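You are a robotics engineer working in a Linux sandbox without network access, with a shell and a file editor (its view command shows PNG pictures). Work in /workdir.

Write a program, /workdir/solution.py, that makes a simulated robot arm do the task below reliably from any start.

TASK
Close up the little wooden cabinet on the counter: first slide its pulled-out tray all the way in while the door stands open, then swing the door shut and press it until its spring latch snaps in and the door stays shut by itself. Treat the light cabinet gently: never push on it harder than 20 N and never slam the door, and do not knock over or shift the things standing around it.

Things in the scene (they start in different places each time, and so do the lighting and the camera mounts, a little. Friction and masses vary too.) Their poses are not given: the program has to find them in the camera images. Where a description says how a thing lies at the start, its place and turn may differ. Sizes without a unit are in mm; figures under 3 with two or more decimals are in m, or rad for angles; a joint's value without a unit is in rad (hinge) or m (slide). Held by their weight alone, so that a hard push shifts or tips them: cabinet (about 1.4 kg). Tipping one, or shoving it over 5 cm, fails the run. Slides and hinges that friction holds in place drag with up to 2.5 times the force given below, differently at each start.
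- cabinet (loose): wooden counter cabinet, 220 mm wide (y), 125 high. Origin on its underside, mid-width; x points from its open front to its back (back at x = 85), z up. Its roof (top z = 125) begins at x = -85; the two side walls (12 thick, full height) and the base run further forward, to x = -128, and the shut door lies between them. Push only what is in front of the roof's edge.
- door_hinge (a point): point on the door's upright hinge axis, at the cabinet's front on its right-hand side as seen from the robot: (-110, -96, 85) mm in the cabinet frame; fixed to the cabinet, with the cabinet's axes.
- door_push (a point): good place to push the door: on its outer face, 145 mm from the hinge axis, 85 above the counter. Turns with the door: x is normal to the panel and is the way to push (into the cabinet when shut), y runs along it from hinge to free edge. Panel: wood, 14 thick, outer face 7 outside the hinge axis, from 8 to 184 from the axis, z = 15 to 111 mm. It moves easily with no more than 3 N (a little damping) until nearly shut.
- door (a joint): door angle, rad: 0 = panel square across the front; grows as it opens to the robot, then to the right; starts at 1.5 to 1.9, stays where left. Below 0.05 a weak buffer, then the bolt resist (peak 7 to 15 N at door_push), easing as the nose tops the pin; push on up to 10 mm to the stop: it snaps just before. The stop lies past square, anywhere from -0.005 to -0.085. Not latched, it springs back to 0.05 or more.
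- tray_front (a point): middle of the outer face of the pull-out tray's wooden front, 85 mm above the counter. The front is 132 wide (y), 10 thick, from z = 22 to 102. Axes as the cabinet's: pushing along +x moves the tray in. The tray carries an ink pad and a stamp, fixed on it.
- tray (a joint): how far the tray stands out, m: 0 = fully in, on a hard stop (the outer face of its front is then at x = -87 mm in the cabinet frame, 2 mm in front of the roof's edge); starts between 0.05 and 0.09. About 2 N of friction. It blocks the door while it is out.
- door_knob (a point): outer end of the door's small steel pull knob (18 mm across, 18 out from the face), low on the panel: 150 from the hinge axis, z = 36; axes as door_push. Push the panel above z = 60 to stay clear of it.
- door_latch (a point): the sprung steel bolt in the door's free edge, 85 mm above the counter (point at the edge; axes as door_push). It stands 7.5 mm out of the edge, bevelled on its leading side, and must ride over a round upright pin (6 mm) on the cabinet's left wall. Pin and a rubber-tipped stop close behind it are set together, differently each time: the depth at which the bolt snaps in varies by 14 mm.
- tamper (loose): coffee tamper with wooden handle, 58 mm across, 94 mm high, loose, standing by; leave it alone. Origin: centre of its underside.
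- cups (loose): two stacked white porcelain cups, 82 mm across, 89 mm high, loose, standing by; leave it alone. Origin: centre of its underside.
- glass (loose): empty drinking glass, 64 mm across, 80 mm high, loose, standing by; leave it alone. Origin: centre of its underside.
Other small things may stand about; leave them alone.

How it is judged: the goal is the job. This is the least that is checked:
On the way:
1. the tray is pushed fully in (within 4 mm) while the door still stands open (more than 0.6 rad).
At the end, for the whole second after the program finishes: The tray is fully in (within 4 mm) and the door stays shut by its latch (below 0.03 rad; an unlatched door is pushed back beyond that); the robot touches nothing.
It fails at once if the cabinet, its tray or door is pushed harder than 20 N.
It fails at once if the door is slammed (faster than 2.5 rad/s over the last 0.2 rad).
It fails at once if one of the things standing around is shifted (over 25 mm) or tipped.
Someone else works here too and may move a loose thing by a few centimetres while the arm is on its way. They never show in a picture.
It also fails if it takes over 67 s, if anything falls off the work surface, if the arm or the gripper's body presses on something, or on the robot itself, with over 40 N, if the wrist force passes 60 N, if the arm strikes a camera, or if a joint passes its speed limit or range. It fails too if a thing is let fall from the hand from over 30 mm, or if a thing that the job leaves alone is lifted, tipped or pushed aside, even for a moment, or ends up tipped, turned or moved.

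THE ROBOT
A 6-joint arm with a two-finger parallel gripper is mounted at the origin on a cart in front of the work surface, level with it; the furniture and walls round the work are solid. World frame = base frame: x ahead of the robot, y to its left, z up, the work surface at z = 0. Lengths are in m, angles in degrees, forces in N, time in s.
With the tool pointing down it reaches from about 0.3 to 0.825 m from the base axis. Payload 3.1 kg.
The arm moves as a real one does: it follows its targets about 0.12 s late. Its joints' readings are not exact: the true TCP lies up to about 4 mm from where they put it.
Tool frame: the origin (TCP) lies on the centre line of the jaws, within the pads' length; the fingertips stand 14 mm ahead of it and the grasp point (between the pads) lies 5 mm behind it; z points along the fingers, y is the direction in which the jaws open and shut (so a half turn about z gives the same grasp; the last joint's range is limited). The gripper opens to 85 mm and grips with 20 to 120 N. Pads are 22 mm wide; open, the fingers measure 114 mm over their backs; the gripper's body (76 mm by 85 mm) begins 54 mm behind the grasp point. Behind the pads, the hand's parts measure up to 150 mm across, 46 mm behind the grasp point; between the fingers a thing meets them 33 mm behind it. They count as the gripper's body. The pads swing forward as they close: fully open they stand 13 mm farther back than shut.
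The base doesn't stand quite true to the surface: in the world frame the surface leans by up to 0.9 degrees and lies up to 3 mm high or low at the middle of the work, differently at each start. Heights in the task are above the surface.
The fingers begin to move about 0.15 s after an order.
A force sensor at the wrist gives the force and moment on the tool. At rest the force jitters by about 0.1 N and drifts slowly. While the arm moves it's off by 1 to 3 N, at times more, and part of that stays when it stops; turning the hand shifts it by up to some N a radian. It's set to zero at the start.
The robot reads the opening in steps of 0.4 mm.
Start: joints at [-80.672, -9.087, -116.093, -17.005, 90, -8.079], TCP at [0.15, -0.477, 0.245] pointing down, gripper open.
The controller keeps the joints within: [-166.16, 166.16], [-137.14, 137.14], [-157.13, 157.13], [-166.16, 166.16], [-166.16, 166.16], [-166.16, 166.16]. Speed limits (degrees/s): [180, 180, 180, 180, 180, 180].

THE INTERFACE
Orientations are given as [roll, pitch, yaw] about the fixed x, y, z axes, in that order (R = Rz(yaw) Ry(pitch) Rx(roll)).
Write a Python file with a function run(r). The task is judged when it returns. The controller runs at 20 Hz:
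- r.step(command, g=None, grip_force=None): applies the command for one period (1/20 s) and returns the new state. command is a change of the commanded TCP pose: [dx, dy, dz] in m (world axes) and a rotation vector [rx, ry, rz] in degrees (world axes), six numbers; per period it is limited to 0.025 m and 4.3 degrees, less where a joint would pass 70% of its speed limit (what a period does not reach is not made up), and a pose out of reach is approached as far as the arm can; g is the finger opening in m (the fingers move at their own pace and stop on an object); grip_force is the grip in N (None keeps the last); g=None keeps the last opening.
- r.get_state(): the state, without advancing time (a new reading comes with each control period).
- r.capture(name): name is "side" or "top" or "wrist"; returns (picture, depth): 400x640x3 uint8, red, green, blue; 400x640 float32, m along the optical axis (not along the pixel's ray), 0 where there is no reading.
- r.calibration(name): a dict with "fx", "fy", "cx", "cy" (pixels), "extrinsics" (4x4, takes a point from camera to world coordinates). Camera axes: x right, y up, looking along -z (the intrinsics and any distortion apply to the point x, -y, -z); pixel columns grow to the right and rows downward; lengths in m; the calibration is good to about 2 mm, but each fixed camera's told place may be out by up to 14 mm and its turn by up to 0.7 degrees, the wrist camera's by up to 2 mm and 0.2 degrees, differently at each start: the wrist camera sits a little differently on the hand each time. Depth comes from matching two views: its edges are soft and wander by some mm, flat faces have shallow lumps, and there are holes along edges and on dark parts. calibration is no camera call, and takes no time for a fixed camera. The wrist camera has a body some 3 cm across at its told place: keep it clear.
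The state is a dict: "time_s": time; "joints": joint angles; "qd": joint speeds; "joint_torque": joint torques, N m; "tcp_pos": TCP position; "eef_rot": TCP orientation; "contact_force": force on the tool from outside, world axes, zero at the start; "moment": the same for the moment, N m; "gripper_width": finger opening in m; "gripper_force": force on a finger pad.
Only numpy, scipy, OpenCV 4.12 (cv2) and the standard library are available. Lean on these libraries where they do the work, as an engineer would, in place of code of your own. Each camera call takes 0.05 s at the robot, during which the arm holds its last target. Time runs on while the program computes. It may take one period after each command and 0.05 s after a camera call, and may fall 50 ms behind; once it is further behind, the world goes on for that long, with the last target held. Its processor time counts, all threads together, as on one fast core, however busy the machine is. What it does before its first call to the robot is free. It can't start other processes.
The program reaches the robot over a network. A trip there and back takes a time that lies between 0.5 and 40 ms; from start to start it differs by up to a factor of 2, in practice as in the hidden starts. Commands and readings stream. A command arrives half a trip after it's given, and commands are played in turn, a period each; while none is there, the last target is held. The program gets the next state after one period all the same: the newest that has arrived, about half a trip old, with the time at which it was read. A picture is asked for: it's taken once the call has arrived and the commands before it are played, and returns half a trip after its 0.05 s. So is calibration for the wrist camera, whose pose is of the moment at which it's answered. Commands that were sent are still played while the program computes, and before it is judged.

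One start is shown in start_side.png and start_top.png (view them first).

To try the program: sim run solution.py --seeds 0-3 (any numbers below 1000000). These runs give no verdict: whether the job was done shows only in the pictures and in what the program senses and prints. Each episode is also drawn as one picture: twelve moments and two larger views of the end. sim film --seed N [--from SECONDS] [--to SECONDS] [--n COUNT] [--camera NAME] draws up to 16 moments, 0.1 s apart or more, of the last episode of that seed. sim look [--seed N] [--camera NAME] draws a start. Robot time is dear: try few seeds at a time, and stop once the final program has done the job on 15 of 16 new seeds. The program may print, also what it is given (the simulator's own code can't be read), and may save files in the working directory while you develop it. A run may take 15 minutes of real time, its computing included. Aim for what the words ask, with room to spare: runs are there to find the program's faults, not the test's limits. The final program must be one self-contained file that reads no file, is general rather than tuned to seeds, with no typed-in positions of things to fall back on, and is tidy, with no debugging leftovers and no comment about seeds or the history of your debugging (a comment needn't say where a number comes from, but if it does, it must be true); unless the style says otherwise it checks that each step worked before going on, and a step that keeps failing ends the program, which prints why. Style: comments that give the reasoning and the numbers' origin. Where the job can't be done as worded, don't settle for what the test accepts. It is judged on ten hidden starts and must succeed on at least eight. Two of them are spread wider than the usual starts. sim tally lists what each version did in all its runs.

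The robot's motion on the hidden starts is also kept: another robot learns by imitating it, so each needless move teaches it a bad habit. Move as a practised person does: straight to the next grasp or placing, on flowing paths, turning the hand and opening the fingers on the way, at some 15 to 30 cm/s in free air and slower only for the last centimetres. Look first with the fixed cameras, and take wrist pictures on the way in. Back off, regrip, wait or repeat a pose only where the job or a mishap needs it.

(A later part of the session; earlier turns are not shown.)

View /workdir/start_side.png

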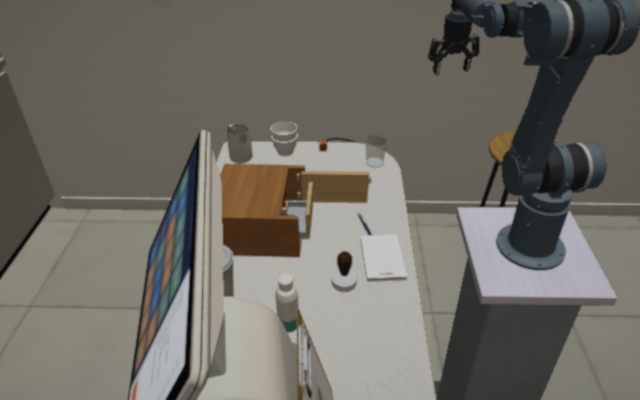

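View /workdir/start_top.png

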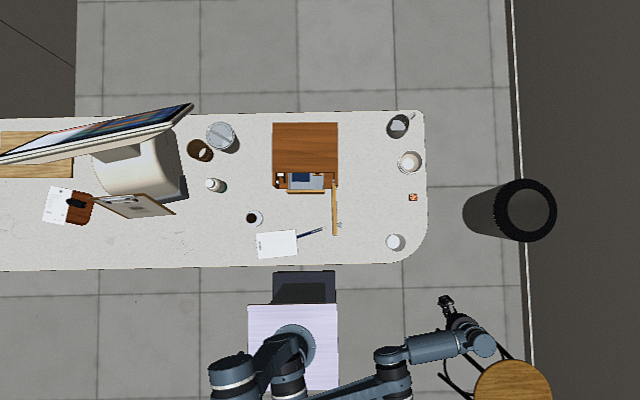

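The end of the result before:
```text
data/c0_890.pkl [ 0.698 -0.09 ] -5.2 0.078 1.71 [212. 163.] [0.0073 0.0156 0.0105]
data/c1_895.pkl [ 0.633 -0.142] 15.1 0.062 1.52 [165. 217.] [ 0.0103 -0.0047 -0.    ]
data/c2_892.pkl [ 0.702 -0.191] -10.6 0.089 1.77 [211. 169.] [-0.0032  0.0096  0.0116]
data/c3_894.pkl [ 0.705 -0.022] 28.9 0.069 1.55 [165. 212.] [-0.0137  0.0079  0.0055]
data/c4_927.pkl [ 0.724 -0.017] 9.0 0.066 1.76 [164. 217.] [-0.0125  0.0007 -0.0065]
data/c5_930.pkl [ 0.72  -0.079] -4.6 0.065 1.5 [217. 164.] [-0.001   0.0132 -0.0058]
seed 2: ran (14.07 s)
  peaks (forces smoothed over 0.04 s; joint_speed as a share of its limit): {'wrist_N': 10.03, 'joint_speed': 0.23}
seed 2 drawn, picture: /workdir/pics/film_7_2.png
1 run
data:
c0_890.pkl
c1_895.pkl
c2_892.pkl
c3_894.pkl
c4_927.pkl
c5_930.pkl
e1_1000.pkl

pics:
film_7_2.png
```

View /workdir/pics/film_7_2.png

```bash
cd /workdir; cat > v2.py <<'E'
import numpy as np,pickle,glob,cv2,sys
from scipy.spatial.transform import Rotation as Ro
np.set_printoptions(precision=2,suppress=True,linewidth=200)
L,I,o,yaw=pickle.load(open(sys.argv[1],'rb'))
Z=Ro.from_euler('z',-yaw)
T=[]
for n,(im,dep),c,s0,s1,s2,k in I:
    print(n,k,s0['time_s'],s1['time_s'],s2['time_s'])
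    if n!='wrist' or k==0: continue
    R=Ro.from_euler('xyz',s2['eef_rot'],degrees=True); E=c['extrinsics']
    print('   ',R.inv().apply(E[:3,3]-s2['tcp_pos'])*1e3,(R.inv()*Ro.from_matrix(E[:3,:3])).as_euler('xyz',degrees=True), dep[dep>0].min())
    v,u=np.mgrid[:400,:640]
    P=np.stack([(u-c['cx'])/c['fx']*dep,-(v-c['cy'])/c['fy']*dep,-dep],-1)@E[:3,:3].T+E[:3,3]
    h=cv2.applyColorMap(np.clip((P[...,2]+.02)/.18*255,0,255).astype('u1'),cv2.COLORMAP_TURBO);h[dep==0]=0
    T.append(np.vstack([im[...,::-1],h]))
T=[T[i] for i in (0,3,4,5,6,8)]
cv2.imwrite('a.png',np.vstack([np.hstack(T[:3]),np.hstack(T[3:6])]))
for i,(p,q,s) in enumerate(L):
    if i%3==0 or i>140: print(i,round(s['time_s'],3),Z.apply(p-[*o,0])*1e3,Z.apply(s['tcp_pos']-p)*1e3,Z.apply(s['contact_force']),s['joints'].round(0),round(s['gripper_width'],3))
E
python3 v2.py data/e1_1000.pkl
```

View /workdir/a.png

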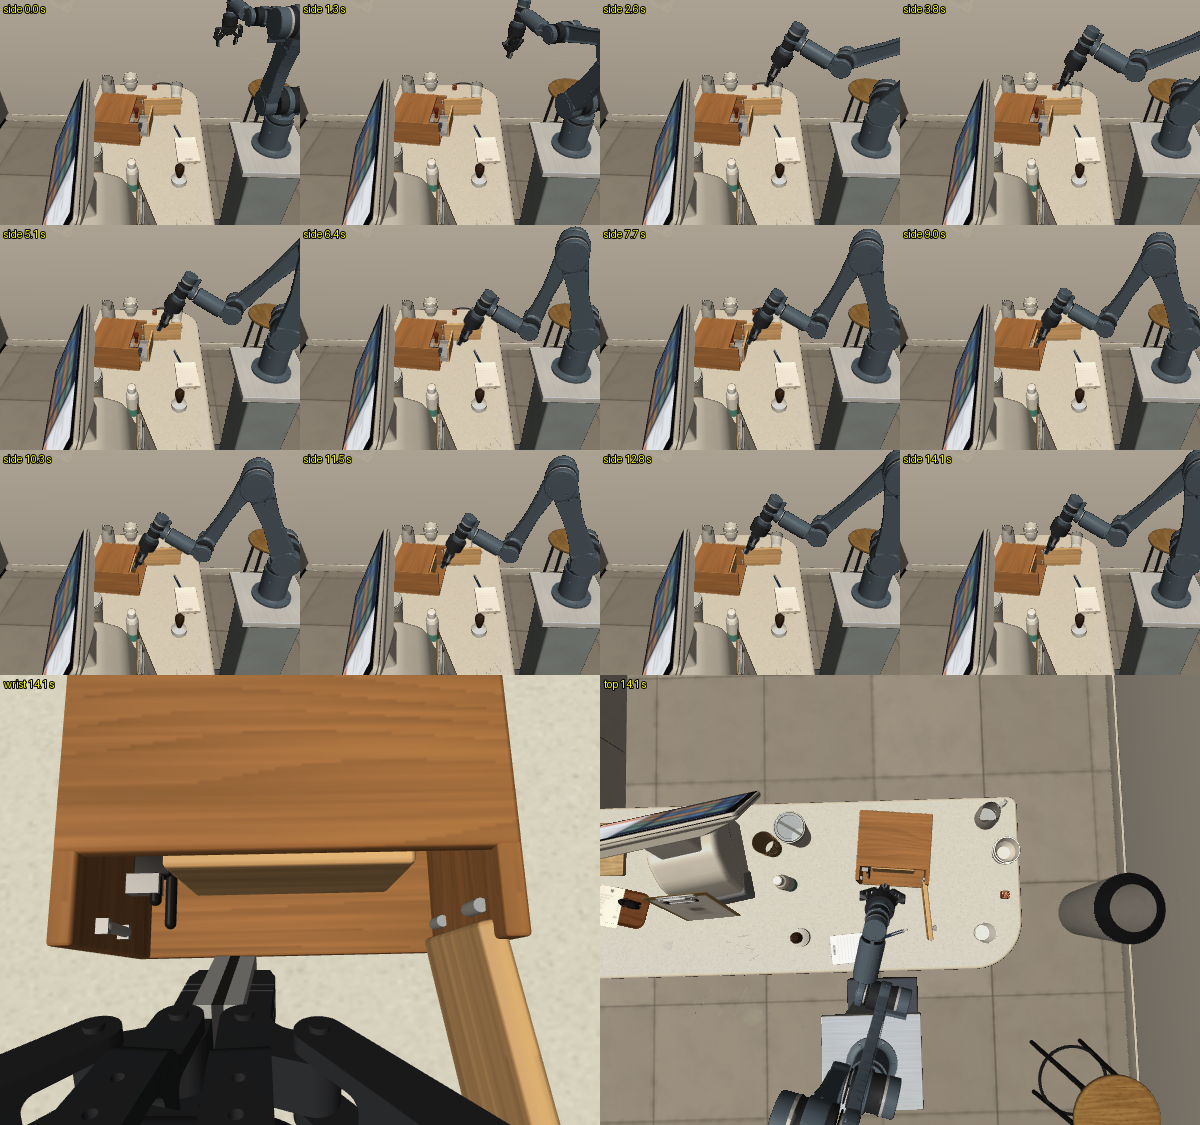

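```text
wrist 0 0.0 0.0583 0.0667
top 0 0.0667 0.1333 0.1333
wrist 40 2.1333 2.2 2.2083
    [  66.63   23.53 -127.64] [164.7   -0.    89.97] 0.06716405
wrist 46 2.5083 2.575 2.5917
    [  66.63   23.52 -127.63] [164.7   -0.01  89.96] 0.0670032
wrist 52 2.8917 2.9583 2.975
    [  66.63   23.51 -127.64] [164.7   -0.01  89.96] 0.06716766
wrist 66 3.675 3.7417 3.75
    [  66.63   23.52 -127.62] [164.7   -0.01  89.97] 0.067380704
top 66 3.75 3.8167 3.8167
side 66 3.8167 3.875 3.875
wrist 90 5.075 5.1417 5.1583
    [  66.63   23.53 -127.65] [164.7   -0.    89.97] 0.06713503
wrist 114 6.3583 6.4167 6.4333
    [  66.62   23.52 -127.64] [164.7   -0.    89.97] 0.0672939
wrist 194 10.4333 10.5 10.5083
    [  66.65   23.54 -127.67] [164.71  -0.    89.97] 0.06713829
wrist 215 11.5583 11.625 11.6417
    [  66.62   23.54 -127.63] [164.7   -0.    89.97] 0.06654551
wrist 236 12.6917 12.75 12.7667
    [  66.62   23.53 -127.63] [164.7   -0.    89.97] 0.06712113
0 0.183 [-500.78 -444.23  243.55] [-0.23 -0.4   0.11] [-0.07 -0.04  0.04] [ -81.   -9. -116.  -17.   90.   -8.] 0.085
3 0.333 [-497.43 -438.89  243.62] [-3.61 -5.71  1.38] [-0.55  0.33 -1.1 ] [ -81.   -9. -116.  -17.   90.   -8.] 0.082
6 0.483 [-490.13 -427.29  243.79] [ -9.05 -14.32   4.59] [ 0.03  0.12 -0.01] [ -80.  -10. -117.  -17.   90.   -8.] 0.062
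9 0.633 [-479.11 -409.75  244.04] [-13.17 -19.07   2.85] [-1.48  0.58 -0.1 ] [ -79.  -12. -119.  -18.   91.   -9.] 0.039
12 0.783 [-464.66 -386.77  244.36] [-14.72 -22.94   2.29] [-0.64 -1.04  0.9 ] [ -77.  -15. -121.  -19.   91.  -10.] 0.015
15 0.933 [-447.21 -359.01  244.76] [-17.02 -27.11   2.44] [-0.44 -0.96  0.02] [ -75.  -18. -124.  -19.   92.  -11.] 0.0
18 1.083 [-427.23 -327.24  245.21] [-19.08 -30.7    2.57] [ 0.4  -1.37 -0.46] [ -72.  -21. -128.  -20.   93.  -12.] 0.0
21 1.233 [-405.31 -292.36  245.71] [-20.69 -33.59   2.72] [-0.73 -1.75  0.43] [ -68.  -25. -131.  -21.   94.  -13.] 0.0
24 1.383 [-382.05 -255.37  246.23] [-21.76 -35.61   2.81] [-0.02 -1.29 -2.28] [ -64.  -29. -134.  -23.   95.  -13.] 0.0
27 1.533 [-358.11 -217.29  246.77] [-22.25 -36.75   2.91] [ 0.64  1.04 -2.66] [ -59.  -32. -137.  -25.   96.  -13.] 0.0
30 1.683 [-334.18 -179.22  247.31] [-22.17 -36.93   2.95] [ 0.45 -0.45 -1.09] [ -53.  -34. -139.  -28.   96.  -13.] 0.0
33 1.833 [-310.92 -142.22  247.84] [-21.51 -36.15   3.02] [ 1.54  0.33 -0.89] [ -47.  -34. -141.  -31.   97.  -12.] 0.0
36 1.983 [-288.99 -107.35  248.33] [-19.89 -33.45   5.02] [-1.92  0.78 -0.95] [ -40.  -34. -142.  -36.   97.  -11.] 0.0
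39 2.133 [-269.02  -75.58  248.78] [-17.33 -27.57   5.34] [-0.06  1.02 -0.65] [ -34.  -32. -143.  -40.   96.  -11.] 0.0
42 2.358 [-251.56  -47.81  249.18] [-14.53 -22.68   4.57] [-0.44  0.45  0.15] [ -29.  -28. -143.  -46.   96.  -10.] 0.0
45 2.508 [-237.12  -24.84  249.51] [-15.78 -21.55   0.03] [ 0.36 -0.01  0.14] [ -25.  -25. -143.  -50.   96.  -10.] 0.0
48 2.742 [-226.09   -7.3   249.75] [-11.03 -15.92   0.94] [ 0.1   0.48 -0.64] [ -22.  -22. -142.  -54.   95.   -9.] 0.0
51 2.892 [-218.8     4.3   249.92] [ -8.09 -13.57   1.29] [-1.32  0.87 -0.43] [ -19.  -19. -141.  -56.   95.   -9.] 0.0
54 3.125 [-215.44    9.64  249.99] [-3.52 -4.32  1.54] [-0.15 -1.31  0.01] [ -17.  -18. -141.  -58.   94.   -9.] 0.0
57 3.275 [-215.22   10.    250.  ] [-1.37 -1.75  1.6 ] [-0.04  0.34 -0.2 ] [ -17.  -17. -140.  -58.   94.   -9.] 0.0
60 3.425 [-215.22   10.    250.  ] [-0.93 -1.75  1.71] [-0.03  0.08  0.15] [ -17.  -17. -140.  -59.   94.   -9.] 0.0
63 3.575 [-215.22   10.    250.  ] [-0.88 -1.78  1.75] [0.02 0.13 0.18] [ -17.  -17. -140.  -59.   94.   -9.] 0.0
66 3.925 [-215.22   10.    249.23] [-0.87 -1.78  2.56] [0.04 0.1  0.23] [ -17.  -17. -140.  -59.   94.  -10.] 0.0
69 4.075 [-215.22   10.    238.28] [ 0.48 -2.02 13.63] [ 0.47 -0.   -0.2 ] [ -17.  -17. -140.  -59.   94.  -10.] 0.0
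72 4.225 [-215.22   10.    217.8 ] [ 1.73 -2.24 23.71] [-0.27  0.56  0.34] [ -17.  -15. -141.  -62.   94.  -10.] 0.0
75 4.375 [-215.22   10.    194.69] [ 1.98 -2.32 25.85] [-1.61 -0.19  0.17] [ -17.  -11. -143.  -68.   94.  -10.] 0.0
78 4.525 [-215.22   10.    176.74] [ 2.03 -2.34 21.07] [-1.72  0.2   0.82] [ -17.   -6. -144.  -73.   94.  -10.] 0.0
81 4.675 [-215.22   10.    170.  ] [ 1.83 -2.32 10.93] [-0.12  0.18  0.43] [ -17.   -3. -145.  -78.   94.  -10.] 0.0
84 4.825 [-215.22   10.    170.  ] [ 1.09 -2.17  4.5 ] [ 0.13  0.53 -0.29] [ -17.   -1. -146.  -80.   94.  -10.] 0.0
87 4.975 [-215.22   10.    170.  ] [ 0.19 -1.98  3.16] [-0.22 -0.07 -0.29] [ -17.   -1. -146.  -80.   94.  -10.] 0.0
90 5.208 [-215.22   10.    169.28] [-0.55 -2.17  2.96] [-0.01 -0.03 -0.09] [ -17.   -1. -146.  -80.   94.  -10.] 0.0
93 5.358 [-215.22   10.    159.02] [-0.45 -2.37 11.16] [-0.1   0.48  0.33] [ -17.   -1. -146.  -81.   94.  -10.] 0.0
96 5.508 [-215.22   10.    139.82] [-0.45 -2.43 18.64] [-1.73  0.04  0.41] [ -17.    2. -146.  -84.   94.  -10.] 0.0
99 5.658 [-215.22   10.    118.15] [-0.44 -2.46 20.71] [-0.58  0.05 -0.81] [ -17.    8. -147.  -89.   94.  -10.] 0.0
102 5.808 [-215.22   10.    101.32] [-0.69 -2.51 16.33] [ 0.36  0.35 -1.3 ] [ -17.   14. -147.  -95.   94.  -10.] 0.0
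105 5.958 [-215.22   10.     95.  ] [-2.24 -2.27  5.93] [-1.1   0.49 -0.97] [ -17.   18. -147. -100.   94.  -10.] 0.0
108 6.108 [-215.22   10.     95.  ] [-2.93 -2.11  0.32] [-0.13  0.21 -0.08] [ -17.   20. -147. -101.   94.  -10.] 0.0
111 6.258 [-215.22   10.     95.  ] [-2.16 -2.25  0.83] [ 0.13 -0.38  0.3 ] [ -17.   20. -147. -101.   94.  -10.] 0.0
114 6.483 [-213.22   10.     95.  ] [-3.21 -2.44  1.6 ] [-0.03  0.18  0.11] [ -17.   20. -147. -101.   94.  -10.] 0.0
117 6.633 [-207.22   10.     95.  ] [-5.43 -3.14  3.11] [-0.84 -0.52 -0.01] [ -17.   20. -146. -101.   94.  -10.] 0.0
120 6.783 [-201.22   10.     95.  ] [-5.75 -3.61  2.63] [ 0.34  0.46 -0.31] [ -17.   20. -145. -101.   94.  -10.] 0.0
123 6.933 [-195.22   10.     95.  ] [-5.85 -2.76  2.21] [0.05 0.22 0.65] [ -17.   21. -144. -100.   94.   -9.] 0.0
126 7.083 [-189.22   10.     95.  ] [-5.99 -2.43  1.96] [-0.21  0.3   0.29] [ -17.   21. -143.  -99.   94.   -9.] 0.0
129 7.233 [-183.22   10.     95.  ] [-6.27 -2.23  1.79] [-4.26  0.16  2.69] [ -16.   22. -142.  -99.   94.   -9.] -0.0
132 7.383 [-177.22   10.     95.  ] [-6.21 -2.13  1.77] [-4.66  0.47  2.28] [ -16.   22. -141.  -98.   94.   -9.] -0.0
135 7.533 [-171.22   10.     95.  ] [-6.15 -2.03  1.74] [-3.99  0.6   2.55] [ -16.   23. -140.  -98.   94.   -9.] -0.0
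138 7.683 [-165.22   10.     95.  ] [-6.12 -1.94  1.71] [-3.94  0.41  2.42] [ -16.   23. -139.  -97.   94.   -9.] -0.0
141 7.833 [-159.22   10.     95.  ] [-6.09 -1.82  1.7 ] [-4.56 -0.18  2.  ] [ -16.   24. -138.  -97.   94.   -8.] -0.0
142 7.883 [-157.22   10.     95.  ] [-6.09 -1.76  1.67] [-4.5   0.21  2.41] [ -16.   24. -137.  -96.   94.   -8.] -0.0
143 7.933 [-155.22   10.     95.  ] [-6.08 -1.74  1.67] [-4.65  0.64  1.95] [ -16.   24. -137.  -96.   94.   -8.] -0.0
144 7.983 [-153.22   10.     95.  ] [-6.08 -1.7   1.67] [-4.62  1.18  2.52] [ -16.   24. -136.  -96.   94.   -8.] -0.0
145 8.033 [-151.22   10.     95.  ] [-6.08 -1.65  1.65] [-4.47  1.17  2.28] [ -16.   25. -136.  -96.   94.   -8.] -0.0
146 8.083 [-149.22   10.     95.  ] [-6.06 -1.62  1.68] [-4.46  1.36  2.45] [ -16.   25. -136.  -96.   94.   -8.] -0.0
147 8.133 [-147.22   10.     95.  ] [-6.08 -1.55  1.64] [-4.21  1.08  2.27] [ -16.   25. -135.  -95.   94.   -8.] -0.0
148 8.183 [-145.22   10.     95.  ] [-6.06 -1.55  1.67] [-4.15  0.47  2.26] [ -15.   25. -135.  -95.   94.   -8.] -0.0
149 8.233 [-143.22   10.     95.  ] [-6.08 -1.53  1.62] [-4.21  1.22  1.88] [ -15.   25. -135.  -95.   94.   -8.] -0.0
150 8.283 [-141.22   10.     95.  ] [-6.08 -1.49  1.66] [-4.73  1.58  1.77] [ -15.   25. -134.  -95.   94.   -8.] -0.0
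151 8.333 [-139.22   10.     95.  ] [-6.1  -1.49  1.61] [-4.15  2.06  1.97] [ -15.   26. -134.  -95.   94.   -8.] -0.0
152 8.383 [-137.22   10.     95.  ] [-6.09 -1.48  1.66] [-4.06  2.33  1.72] [ -15.   26. -134.  -94.   94.   -8.] -0.0
153 8.433 [-135.22   10.     95.  ] [-6.11 -1.45  1.62] [-3.72  2.21  1.37] [ -15.   26. -133.  -94.   94.   -8.] 0.0
154 8.483 [-133.22   10.     95.  ] [-6.11 -1.45  1.64] [-3.48  2.46  1.56] [ -15.   26. -133.  -94.   94.   -8.] 0.0
155 8.533 [-131.22   10.     95.  ] [-6.12 -1.44  1.61] [-3.51  3.52  1.7 ] [ -15.   26. -132.  -94.   94.   -8.] 0.0
156 8.583 [-129.22   10.     95.  ] [-6.13 -1.42  1.61] [-3.92  2.88  0.84] [ -15.   26. -132.  -94.   94.   -8.] 0.0
157 8.633 [-127.22   10.     95.  ] [-6.12 -1.39  1.61] [-3.87  3.12  1.21] [ -15.   27. -132.  -93.   94.   -8.] 0.0
158 8.683 [-125.22   10.     95.  ] [-6.13 -1.36  1.6 ] [-4.06  3.72  1.58] [ -15.   27. -131.  -93.   94.   -8.] 0.0
159 8.733 [-123.22   10.     95.  ] [-6.15 -1.31  1.57] [-3.27  3.3   0.66] [ -15.   27. -131.  -93.   94.   -8.] 0.0
160 8.783 [-122.72   10.     95.  ] [-4.65 -1.26  1.58] [-4.22  3.25  1.47] [ -15.   27. -131.  -93.   94.   -8.] 0.0
161 8.833 [-122.22   10.     95.  ] [-3.39 -1.24  1.56] [-4.01  3.12  1.48] [ -15.   27. -130.  -93.   94.   -8.] 0.0
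162 8.883 [-121.72   10.     95.  ] [-2.71 -1.23  1.56] [-3.99  3.66  1.43] [ -15.   27. -130.  -93.   94.   -8.] 0.0
163 8.933 [-121.22   10.     95.  ] [-2.41 -1.21  1.57] [-4.03  3.79  1.32] [ -15.   27. -130.  -93.   94.   -8.] 0.0
164 8.983 [-120.72   10.     95.  ] [-2.27 -1.19  1.54] [-4.09  3.57  1.54] [ -15.   27. -130.  -92.   94.   -8.] 0.0
165 9.033 [-120.22   10.     95.  ] [-2.21 -1.2   1.57] [-4.17  3.68  1.4 ] [ -15.   27. -130.  -92.   94.   -8.] 0.0
166 9.083 [-119.72   10.     95.  ] [-2.18 -1.19  1.57] [-3.97  3.62  1.38] [ -15.   28. -130.  -92.   94.   -8.] 0.0
167 9.133 [-119.22   10.     95.  ] [-2.18 -1.18  1.55] [-3.96  3.44  1.2 ] [ -15.   28. -130.  -92.   94.   -8.] 0.0
168 9.183 [-118.72   10.     95.  ] [-2.17 -1.16  1.56] [-3.78  3.75  1.19] [ -15.   28. -129.  -92.   94.   -8.] 0.0
169 9.233 [-118.22   10.     95.  ] [-2.18 -1.15  1.54] [-3.9   3.91  1.29] [ -15.   28. -129.  -92.   94.   -8.] 0.0
170 9.283 [-117.72   10.     95.  ] [-2.15 -1.15  1.56] [-3.92  3.52  1.43] [ -15.   28. -129.  -92.   94.   -8.] 0.0
171 9.333 [-117.22   10.     95.  ] [-2.17 -1.1   1.55] [-3.86  3.69  1.53] [ -15.   28. -129.  -92.   94.   -8.] 0.0
172 9.383 [-116.72   10.     95.  ] [-2.19 -1.19  1.51] [-4.12  3.38  1.66] [ -15.   28. -129.  -92.   94.   -8.] 0.0
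173 9.433 [-116.22   10.     95.  ] [-2.2  -1.21  1.49] [-3.68  3.85  1.73] [ -15.   28. -129.  -92.   94.   -8.] 0.0
174 9.483 [-115.72   10.     95.  ] [-2.2 -1.2  1.5] [-4.15  3.52  1.31] [ -15.   28. -129.  -92.   94.   -8.] 0.0
175 9.533 [-115.22   10.     95.  ] [-2.19 -1.15  1.51] [-3.91  3.26  1.33] [ -15.   28. -129.  -92.   94.   -8.] 0.0
176 9.583 [-114.72   10.     95.  ] [-2.17 -1.17  1.52] [-3.91  3.16  1.3 ] [ -15.   28. -129.  -92.   94.   -8.] 0.0
177 9.633 [-114.22   10.     95.  ] [-2.2  -1.17  1.5 ] [-4.09  3.07  1.35] [ -15.   28. -129.  -92.   94.   -8.] 0.0
178 9.683 [-113.72   10.     95.  ] [-2.2  -1.17  1.49] [-3.78  3.23  1.43] [ -15.   28. -129.  -92.   94.   -8.] 0.0
179 9.733 [-113.22   10.     95.  ] [-2.21 -1.14  1.47] [-3.89  3.09  1.41] [ -15.   28. -128.  -92.   94.   -8.] 0.0
180 9.783 [-112.72   10.     95.  ] [-2.21 -1.21  1.5 ] [-4.31  3.33  1.43] [ -15.   28. -128.  -92.   94.   -8.] 0.0
181 9.833 [-112.22   10.     95.  ] [-2.23 -1.2   1.46] [-3.92  3.55  1.32] [ -15.   28. -128.  -92.   94.   -8.] 0.0
182 9.883 [-111.72   10.     95.  ] [-2.22 -1.19  1.47] [-4.08  3.69  1.25] [ -15.   28. -128.  -92.   94.   -8.] 0.0
183 9.933 [-111.22   10.     95.  ] [-2.22 -1.19  1.48] [-4.1   3.25  1.22] [ -15.   28. -128.  -92.   94.   -8.] 0.0
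184 9.983 [-110.72   10.     95.  ] [-2.23 -1.17  1.46] [-4.27  3.58  1.59] [ -15.   28. -128.  -91.   94.   -7.] 0.0
185 10.033 [-110.22   10.     95.  ] [-2.32 -1.11  1.43] [-8.49  4.04  3.65] [ -15.   28. -128.  -91.   94.   -7.] 0.0
186 10.083 [-110.22   10.     95.  ] [-2.02 -1.2   1.38] [-9.16  3.34  4.22] [ -15.   28. -128.  -91.   94.   -7.] 0.0
187 10.133 [-110.22   10.     95.  ] [-1.59 -1.38  1.39] [-8.43  2.9   3.66] [ -15.   28. -128.  -91.   94.   -7.] 0.0
188 10.183 [-110.22   10.     95.  ] [-1.38 -1.42  1.42] [-8.86  2.83  3.71] [ -15.   28. -128.  -91.   94.   -7.] 0.0
189 10.233 [-110.22   10.     95.  ] [-1.29 -1.45  1.4 ] [-8.92  2.88  3.83] [ -15.   28. -128.  -91.   94.   -7.] 0.0
190 10.283 [-110.22   10.     95.  ] [-1.24 -1.48  1.41] [-8.84  3.01  3.83] [ -15.   28. -128.  -91.   94.   -7.] 0.0
191 10.333 [-110.22   10.     95.  ] [-1.24 -1.48  1.38] [-8.89  2.99  3.81] [ -15.   28. -128.  -91.   94.   -7.] 0.0
192 10.383 [-110.22   10.     95.  ] [-1.22 -1.46  1.41] [-8.94  3.11  3.88] [ -15.   28. -128.  -91.   94.   -7.] 0.0
193 10.433 [-110.22   10.     95.  ] [-1.23 -1.46  1.39] [-8.88  2.99  3.89] [ -15.   28. -128.  -91.   94.   -7.] 0.0
194 10.558 [-110.5   10.    95. ] [-0.92 -1.5   1.42] [-8.85  3.02  3.83] [ -15.   28. -128.  -91.   94.   -7.] 0.0
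195 10.608 [-111.36   10.     95.  ] [-0.06 -1.51  1.43] [-8.89  2.95  3.81] [ -15.   28. -128.  -91.   94.   -7.] 0.0
196 10.658 [-112.74   10.     95.  ] [ 1.3  -1.48  1.4 ] [-8.87  3.05  3.78] [ -15.   28. -128.  -91.   94.   -7.] 0.0
197 10.708 [-114.61   10.     95.  ] [ 3.18 -1.45  1.4 ] [-8.83  2.99  3.78] [ -15.   28. -128.  -91.   94.   -7.] 0.0
198 10.758 [-116.88   10.     95.  ] [ 5.4  -1.49  1.4 ] [-6.82  3.08  3.83] [ -15.   28. -128.  -91.   94.   -7.] 0.0
199 10.808 [-119.48   10.     95.  ] [ 6.97 -2.03  0.37] [ 0.96 -0.09  0.12] [ -15.   28. -128.  -91.   93.   -7.] 0.0
200 10.858 [-122.29   10.     95.  ] [ 7.05 -3.04 -1.13] [-0.12 -0.54  0.06] [ -15.   28. -128.  -92.   93.   -7.] 0.0
201 10.908 [-125.22   10.     95.  ] [ 7.34 -3.14 -1.01] [ 0.21 -0.27  0.6 ] [ -15.   28. -129.  -92.   93.   -7.] 0.0
202 10.958 [-128.14   10.     95.  ] [ 7.39 -2.61 -0.63] [0.31 0.15 0.67] [ -15.   28. -129.  -92.   93.   -7.] 0.0
203 11.008 [-130.96   10.     95.  ] [ 7.21 -1.79 -0.24] [0.28 0.41 0.33] [ -15.   28. -130.  -92.   93.   -8.] 0.0
204 11.058 [-133.55   10.     95.  ] [ 6.82 -1.82  0.21] [-0.24 -0.14  0.66] [ -15.   27. -130.  -93.   93.   -8.] 0.0
205 11.108 [-135.82   10.     95.  ] [ 6.17 -1.81  0.58] [-1.32  0.34  0.46] [ -15.   27. -131.  -93.   93.   -8.] 0.0
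206 11.158 [-137.69   10.     95.  ] [ 5.29 -1.86  0.89] [-0.19  0.55  0.29] [ -15.   27. -132.  -93.   93.   -8.] 0.0
207 11.208 [-139.07   10.     95.  ] [ 4.22 -2.01  1.15] [ 0.15 -0.03  0.57] [ -15.   26. -132.  -94.   93.   -8.] 0.0
208 11.258 [-139.93   10.     95.  ] [ 2.98 -2.09  1.36] [-0.11  0.24 -0.  ] [ -15.   26. -132.  -94.   94.   -8.] 0.0
209 11.308 [-140.22   10.     95.  ] [ 1.6  -2.17  1.51] [-0.42 -0.02  0.28] [ -15.   26. -133.  -94.   94.   -8.] 0.0
210 11.358 [-140.22   10.     95.  ] [ 0.45 -2.25  1.63] [-0.36 -0.32 -0.28] [ -15.   26. -133.  -94.   94.   -8.] 0.0
211 11.408 [-140.22   10.     95.  ] [-0.22 -2.28  1.68] [-0.05 -0.02  0.35] [ -15.   26. -133.  -94.   94.   -8.] 0.0
212 11.458 [-140.22   10.     95.  ] [-0.53 -2.36  1.75] [-0.13  0.15  0.15] [ -15.   26. -133.  -94.   94.   -8.] 0.0
213 11.508 [-140.22   10.     95.  ] [-0.71 -2.37  1.74] [-0.12  0.09  0.09] [ -15.   26. -133.  -94.   94.   -8.] 0.0
214 11.558 [-140.22   10.     95.  ] [-0.75 -2.37  1.77] [-0.03  0.07  0.09] [ -15.   26. -133.  -94.   94.   -8.] 0.0
215 11.692 [-140.41   10.     95.77] [-0.63 -2.33  0.98] [-0.08  0.    0.07] [ -15.   26. -133.  -94.   94.   -8.] 0.0
216 11.742 [-140.98   10.     98.04] [-0.12 -2.36 -1.15] [-0.03  0.27 -0.04] [ -15.   26. -133.  -94.   94.   -8.] 0.0
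217 11.792 [-141.9    10.    101.74] [ 0.74 -2.4  -3.8 ] [-0.14 -0.04 -0.16] [ -15.   26. -133.  -94.   94.   -8.] 0.0
218 11.842 [-143.15   10.    106.72] [ 1.84 -2.46 -6.34] [ 0.41 -0.65  0.21] [ -15.   25. -133.  -94.   94.   -8.] 0.0
219 11.892 [-144.66   10.    112.78] [ 2.59 -2.42 -9.65] [ 0.05 -0.46 -0.24] [ -15.   25. -133.  -93.   94.   -8.] 0.0
220 11.942 [-146.39   10.    119.69] [  3.16  -2.39 -12.66] [ 0.63 -0.04  0.26] [ -15.   24. -134.  -93.   94.   -8.] 0.0
221 11.992 [-148.27   10.    127.2 ] [  3.82  -2.4  -14.77] [-0.29 -0.05  0.5 ] [ -15.   22. -134.  -92.   94.   -8.] 0.0
222 12.042 [-150.22   10.    135.  ] [  4.31  -2.41 -16.2 ] [-0.08  0.51 -0.41] [ -15.   21. -134.  -91.   94.   -8.] 0.0
223 12.092 [-152.17   10.    142.8 ] [  4.63  -2.42 -16.87] [-0.65  0.77 -0.31] [ -15.   19. -135.  -89.   94.   -8.] 0.0
224 12.142 [-154.04   10.    150.31] [  4.74  -2.41 -16.79] [ 0.21  0.5  -1.15] [ -15.   17. -135.  -88.   94.   -8.] 0.0
225 12.192 [-155.77   10.    157.22] [  4.67  -2.41 -15.87] [ 1.26 -0.68  0.46] [ -15.   16. -135.  -86.   94.   -8.] 0.0
226 12.242 [-157.29   10.    163.28] [  4.37  -2.4  -14.24] [ 1.34 -0.61 -0.88] [ -16.   14. -136.  -85.   94.   -8.] 0.0
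227 12.292 [-158.53   10.    168.26] [  3.91  -2.38 -11.92] [ 0.2  -0.69  0.47] [ -16.   12. -136.  -83.   94.   -8.] 0.0
228 12.342 [-159.46   10.    171.96] [ 3.28 -2.36 -8.97] [0.14 0.18 0.82] [ -16.   10. -136.  -82.   94.   -8.] 0.0
229 12.392 [-160.02   10.    174.23] [ 2.49 -2.35 -5.54] [-0.1   0.56  0.72] [ -16.    9. -136.  -81.   94.   -8.] 0.0
230 12.442 [-160.22   10.    175.  ] [ 1.58 -2.33 -1.8 ] [0.46 0.08 0.88] [ -16.    8. -136.  -80.   94.   -8.] 0.0
231 12.492 [-160.22   10.    175.  ] [ 0.79 -2.29  1.3 ] [ 0.23 -0.69  0.56] [ -16.    7. -136.  -79.   94.   -8.] 0.0
232 12.542 [-160.22   10.    175.  ] [ 0.16 -2.28  2.6 ] [-0.05 -0.06  0.23] [ -16.    7. -136.  -79.   94.   -8.] 0.0
233 12.592 [-160.22   10.    175.  ] [-0.27 -2.27  2.77] [-0.14 -0.18 -0.11] [ -16.    7. -136.  -78.   94.   -8.] 0.0
234 12.642 [-160.22   10.    175.  ] [-0.58 -2.3   2.47] [-0.27 -0.06  0.35] [ -16.    7. -136.  -78.   94.   -8.] 0.0
235 12.692 [-160.22   10.    175.  ] [-0.72 -2.28  2.21] [-0.07 -0.11  0.26] [ -16.    7. -136.  -78.   94.   -8.] 0.0
```

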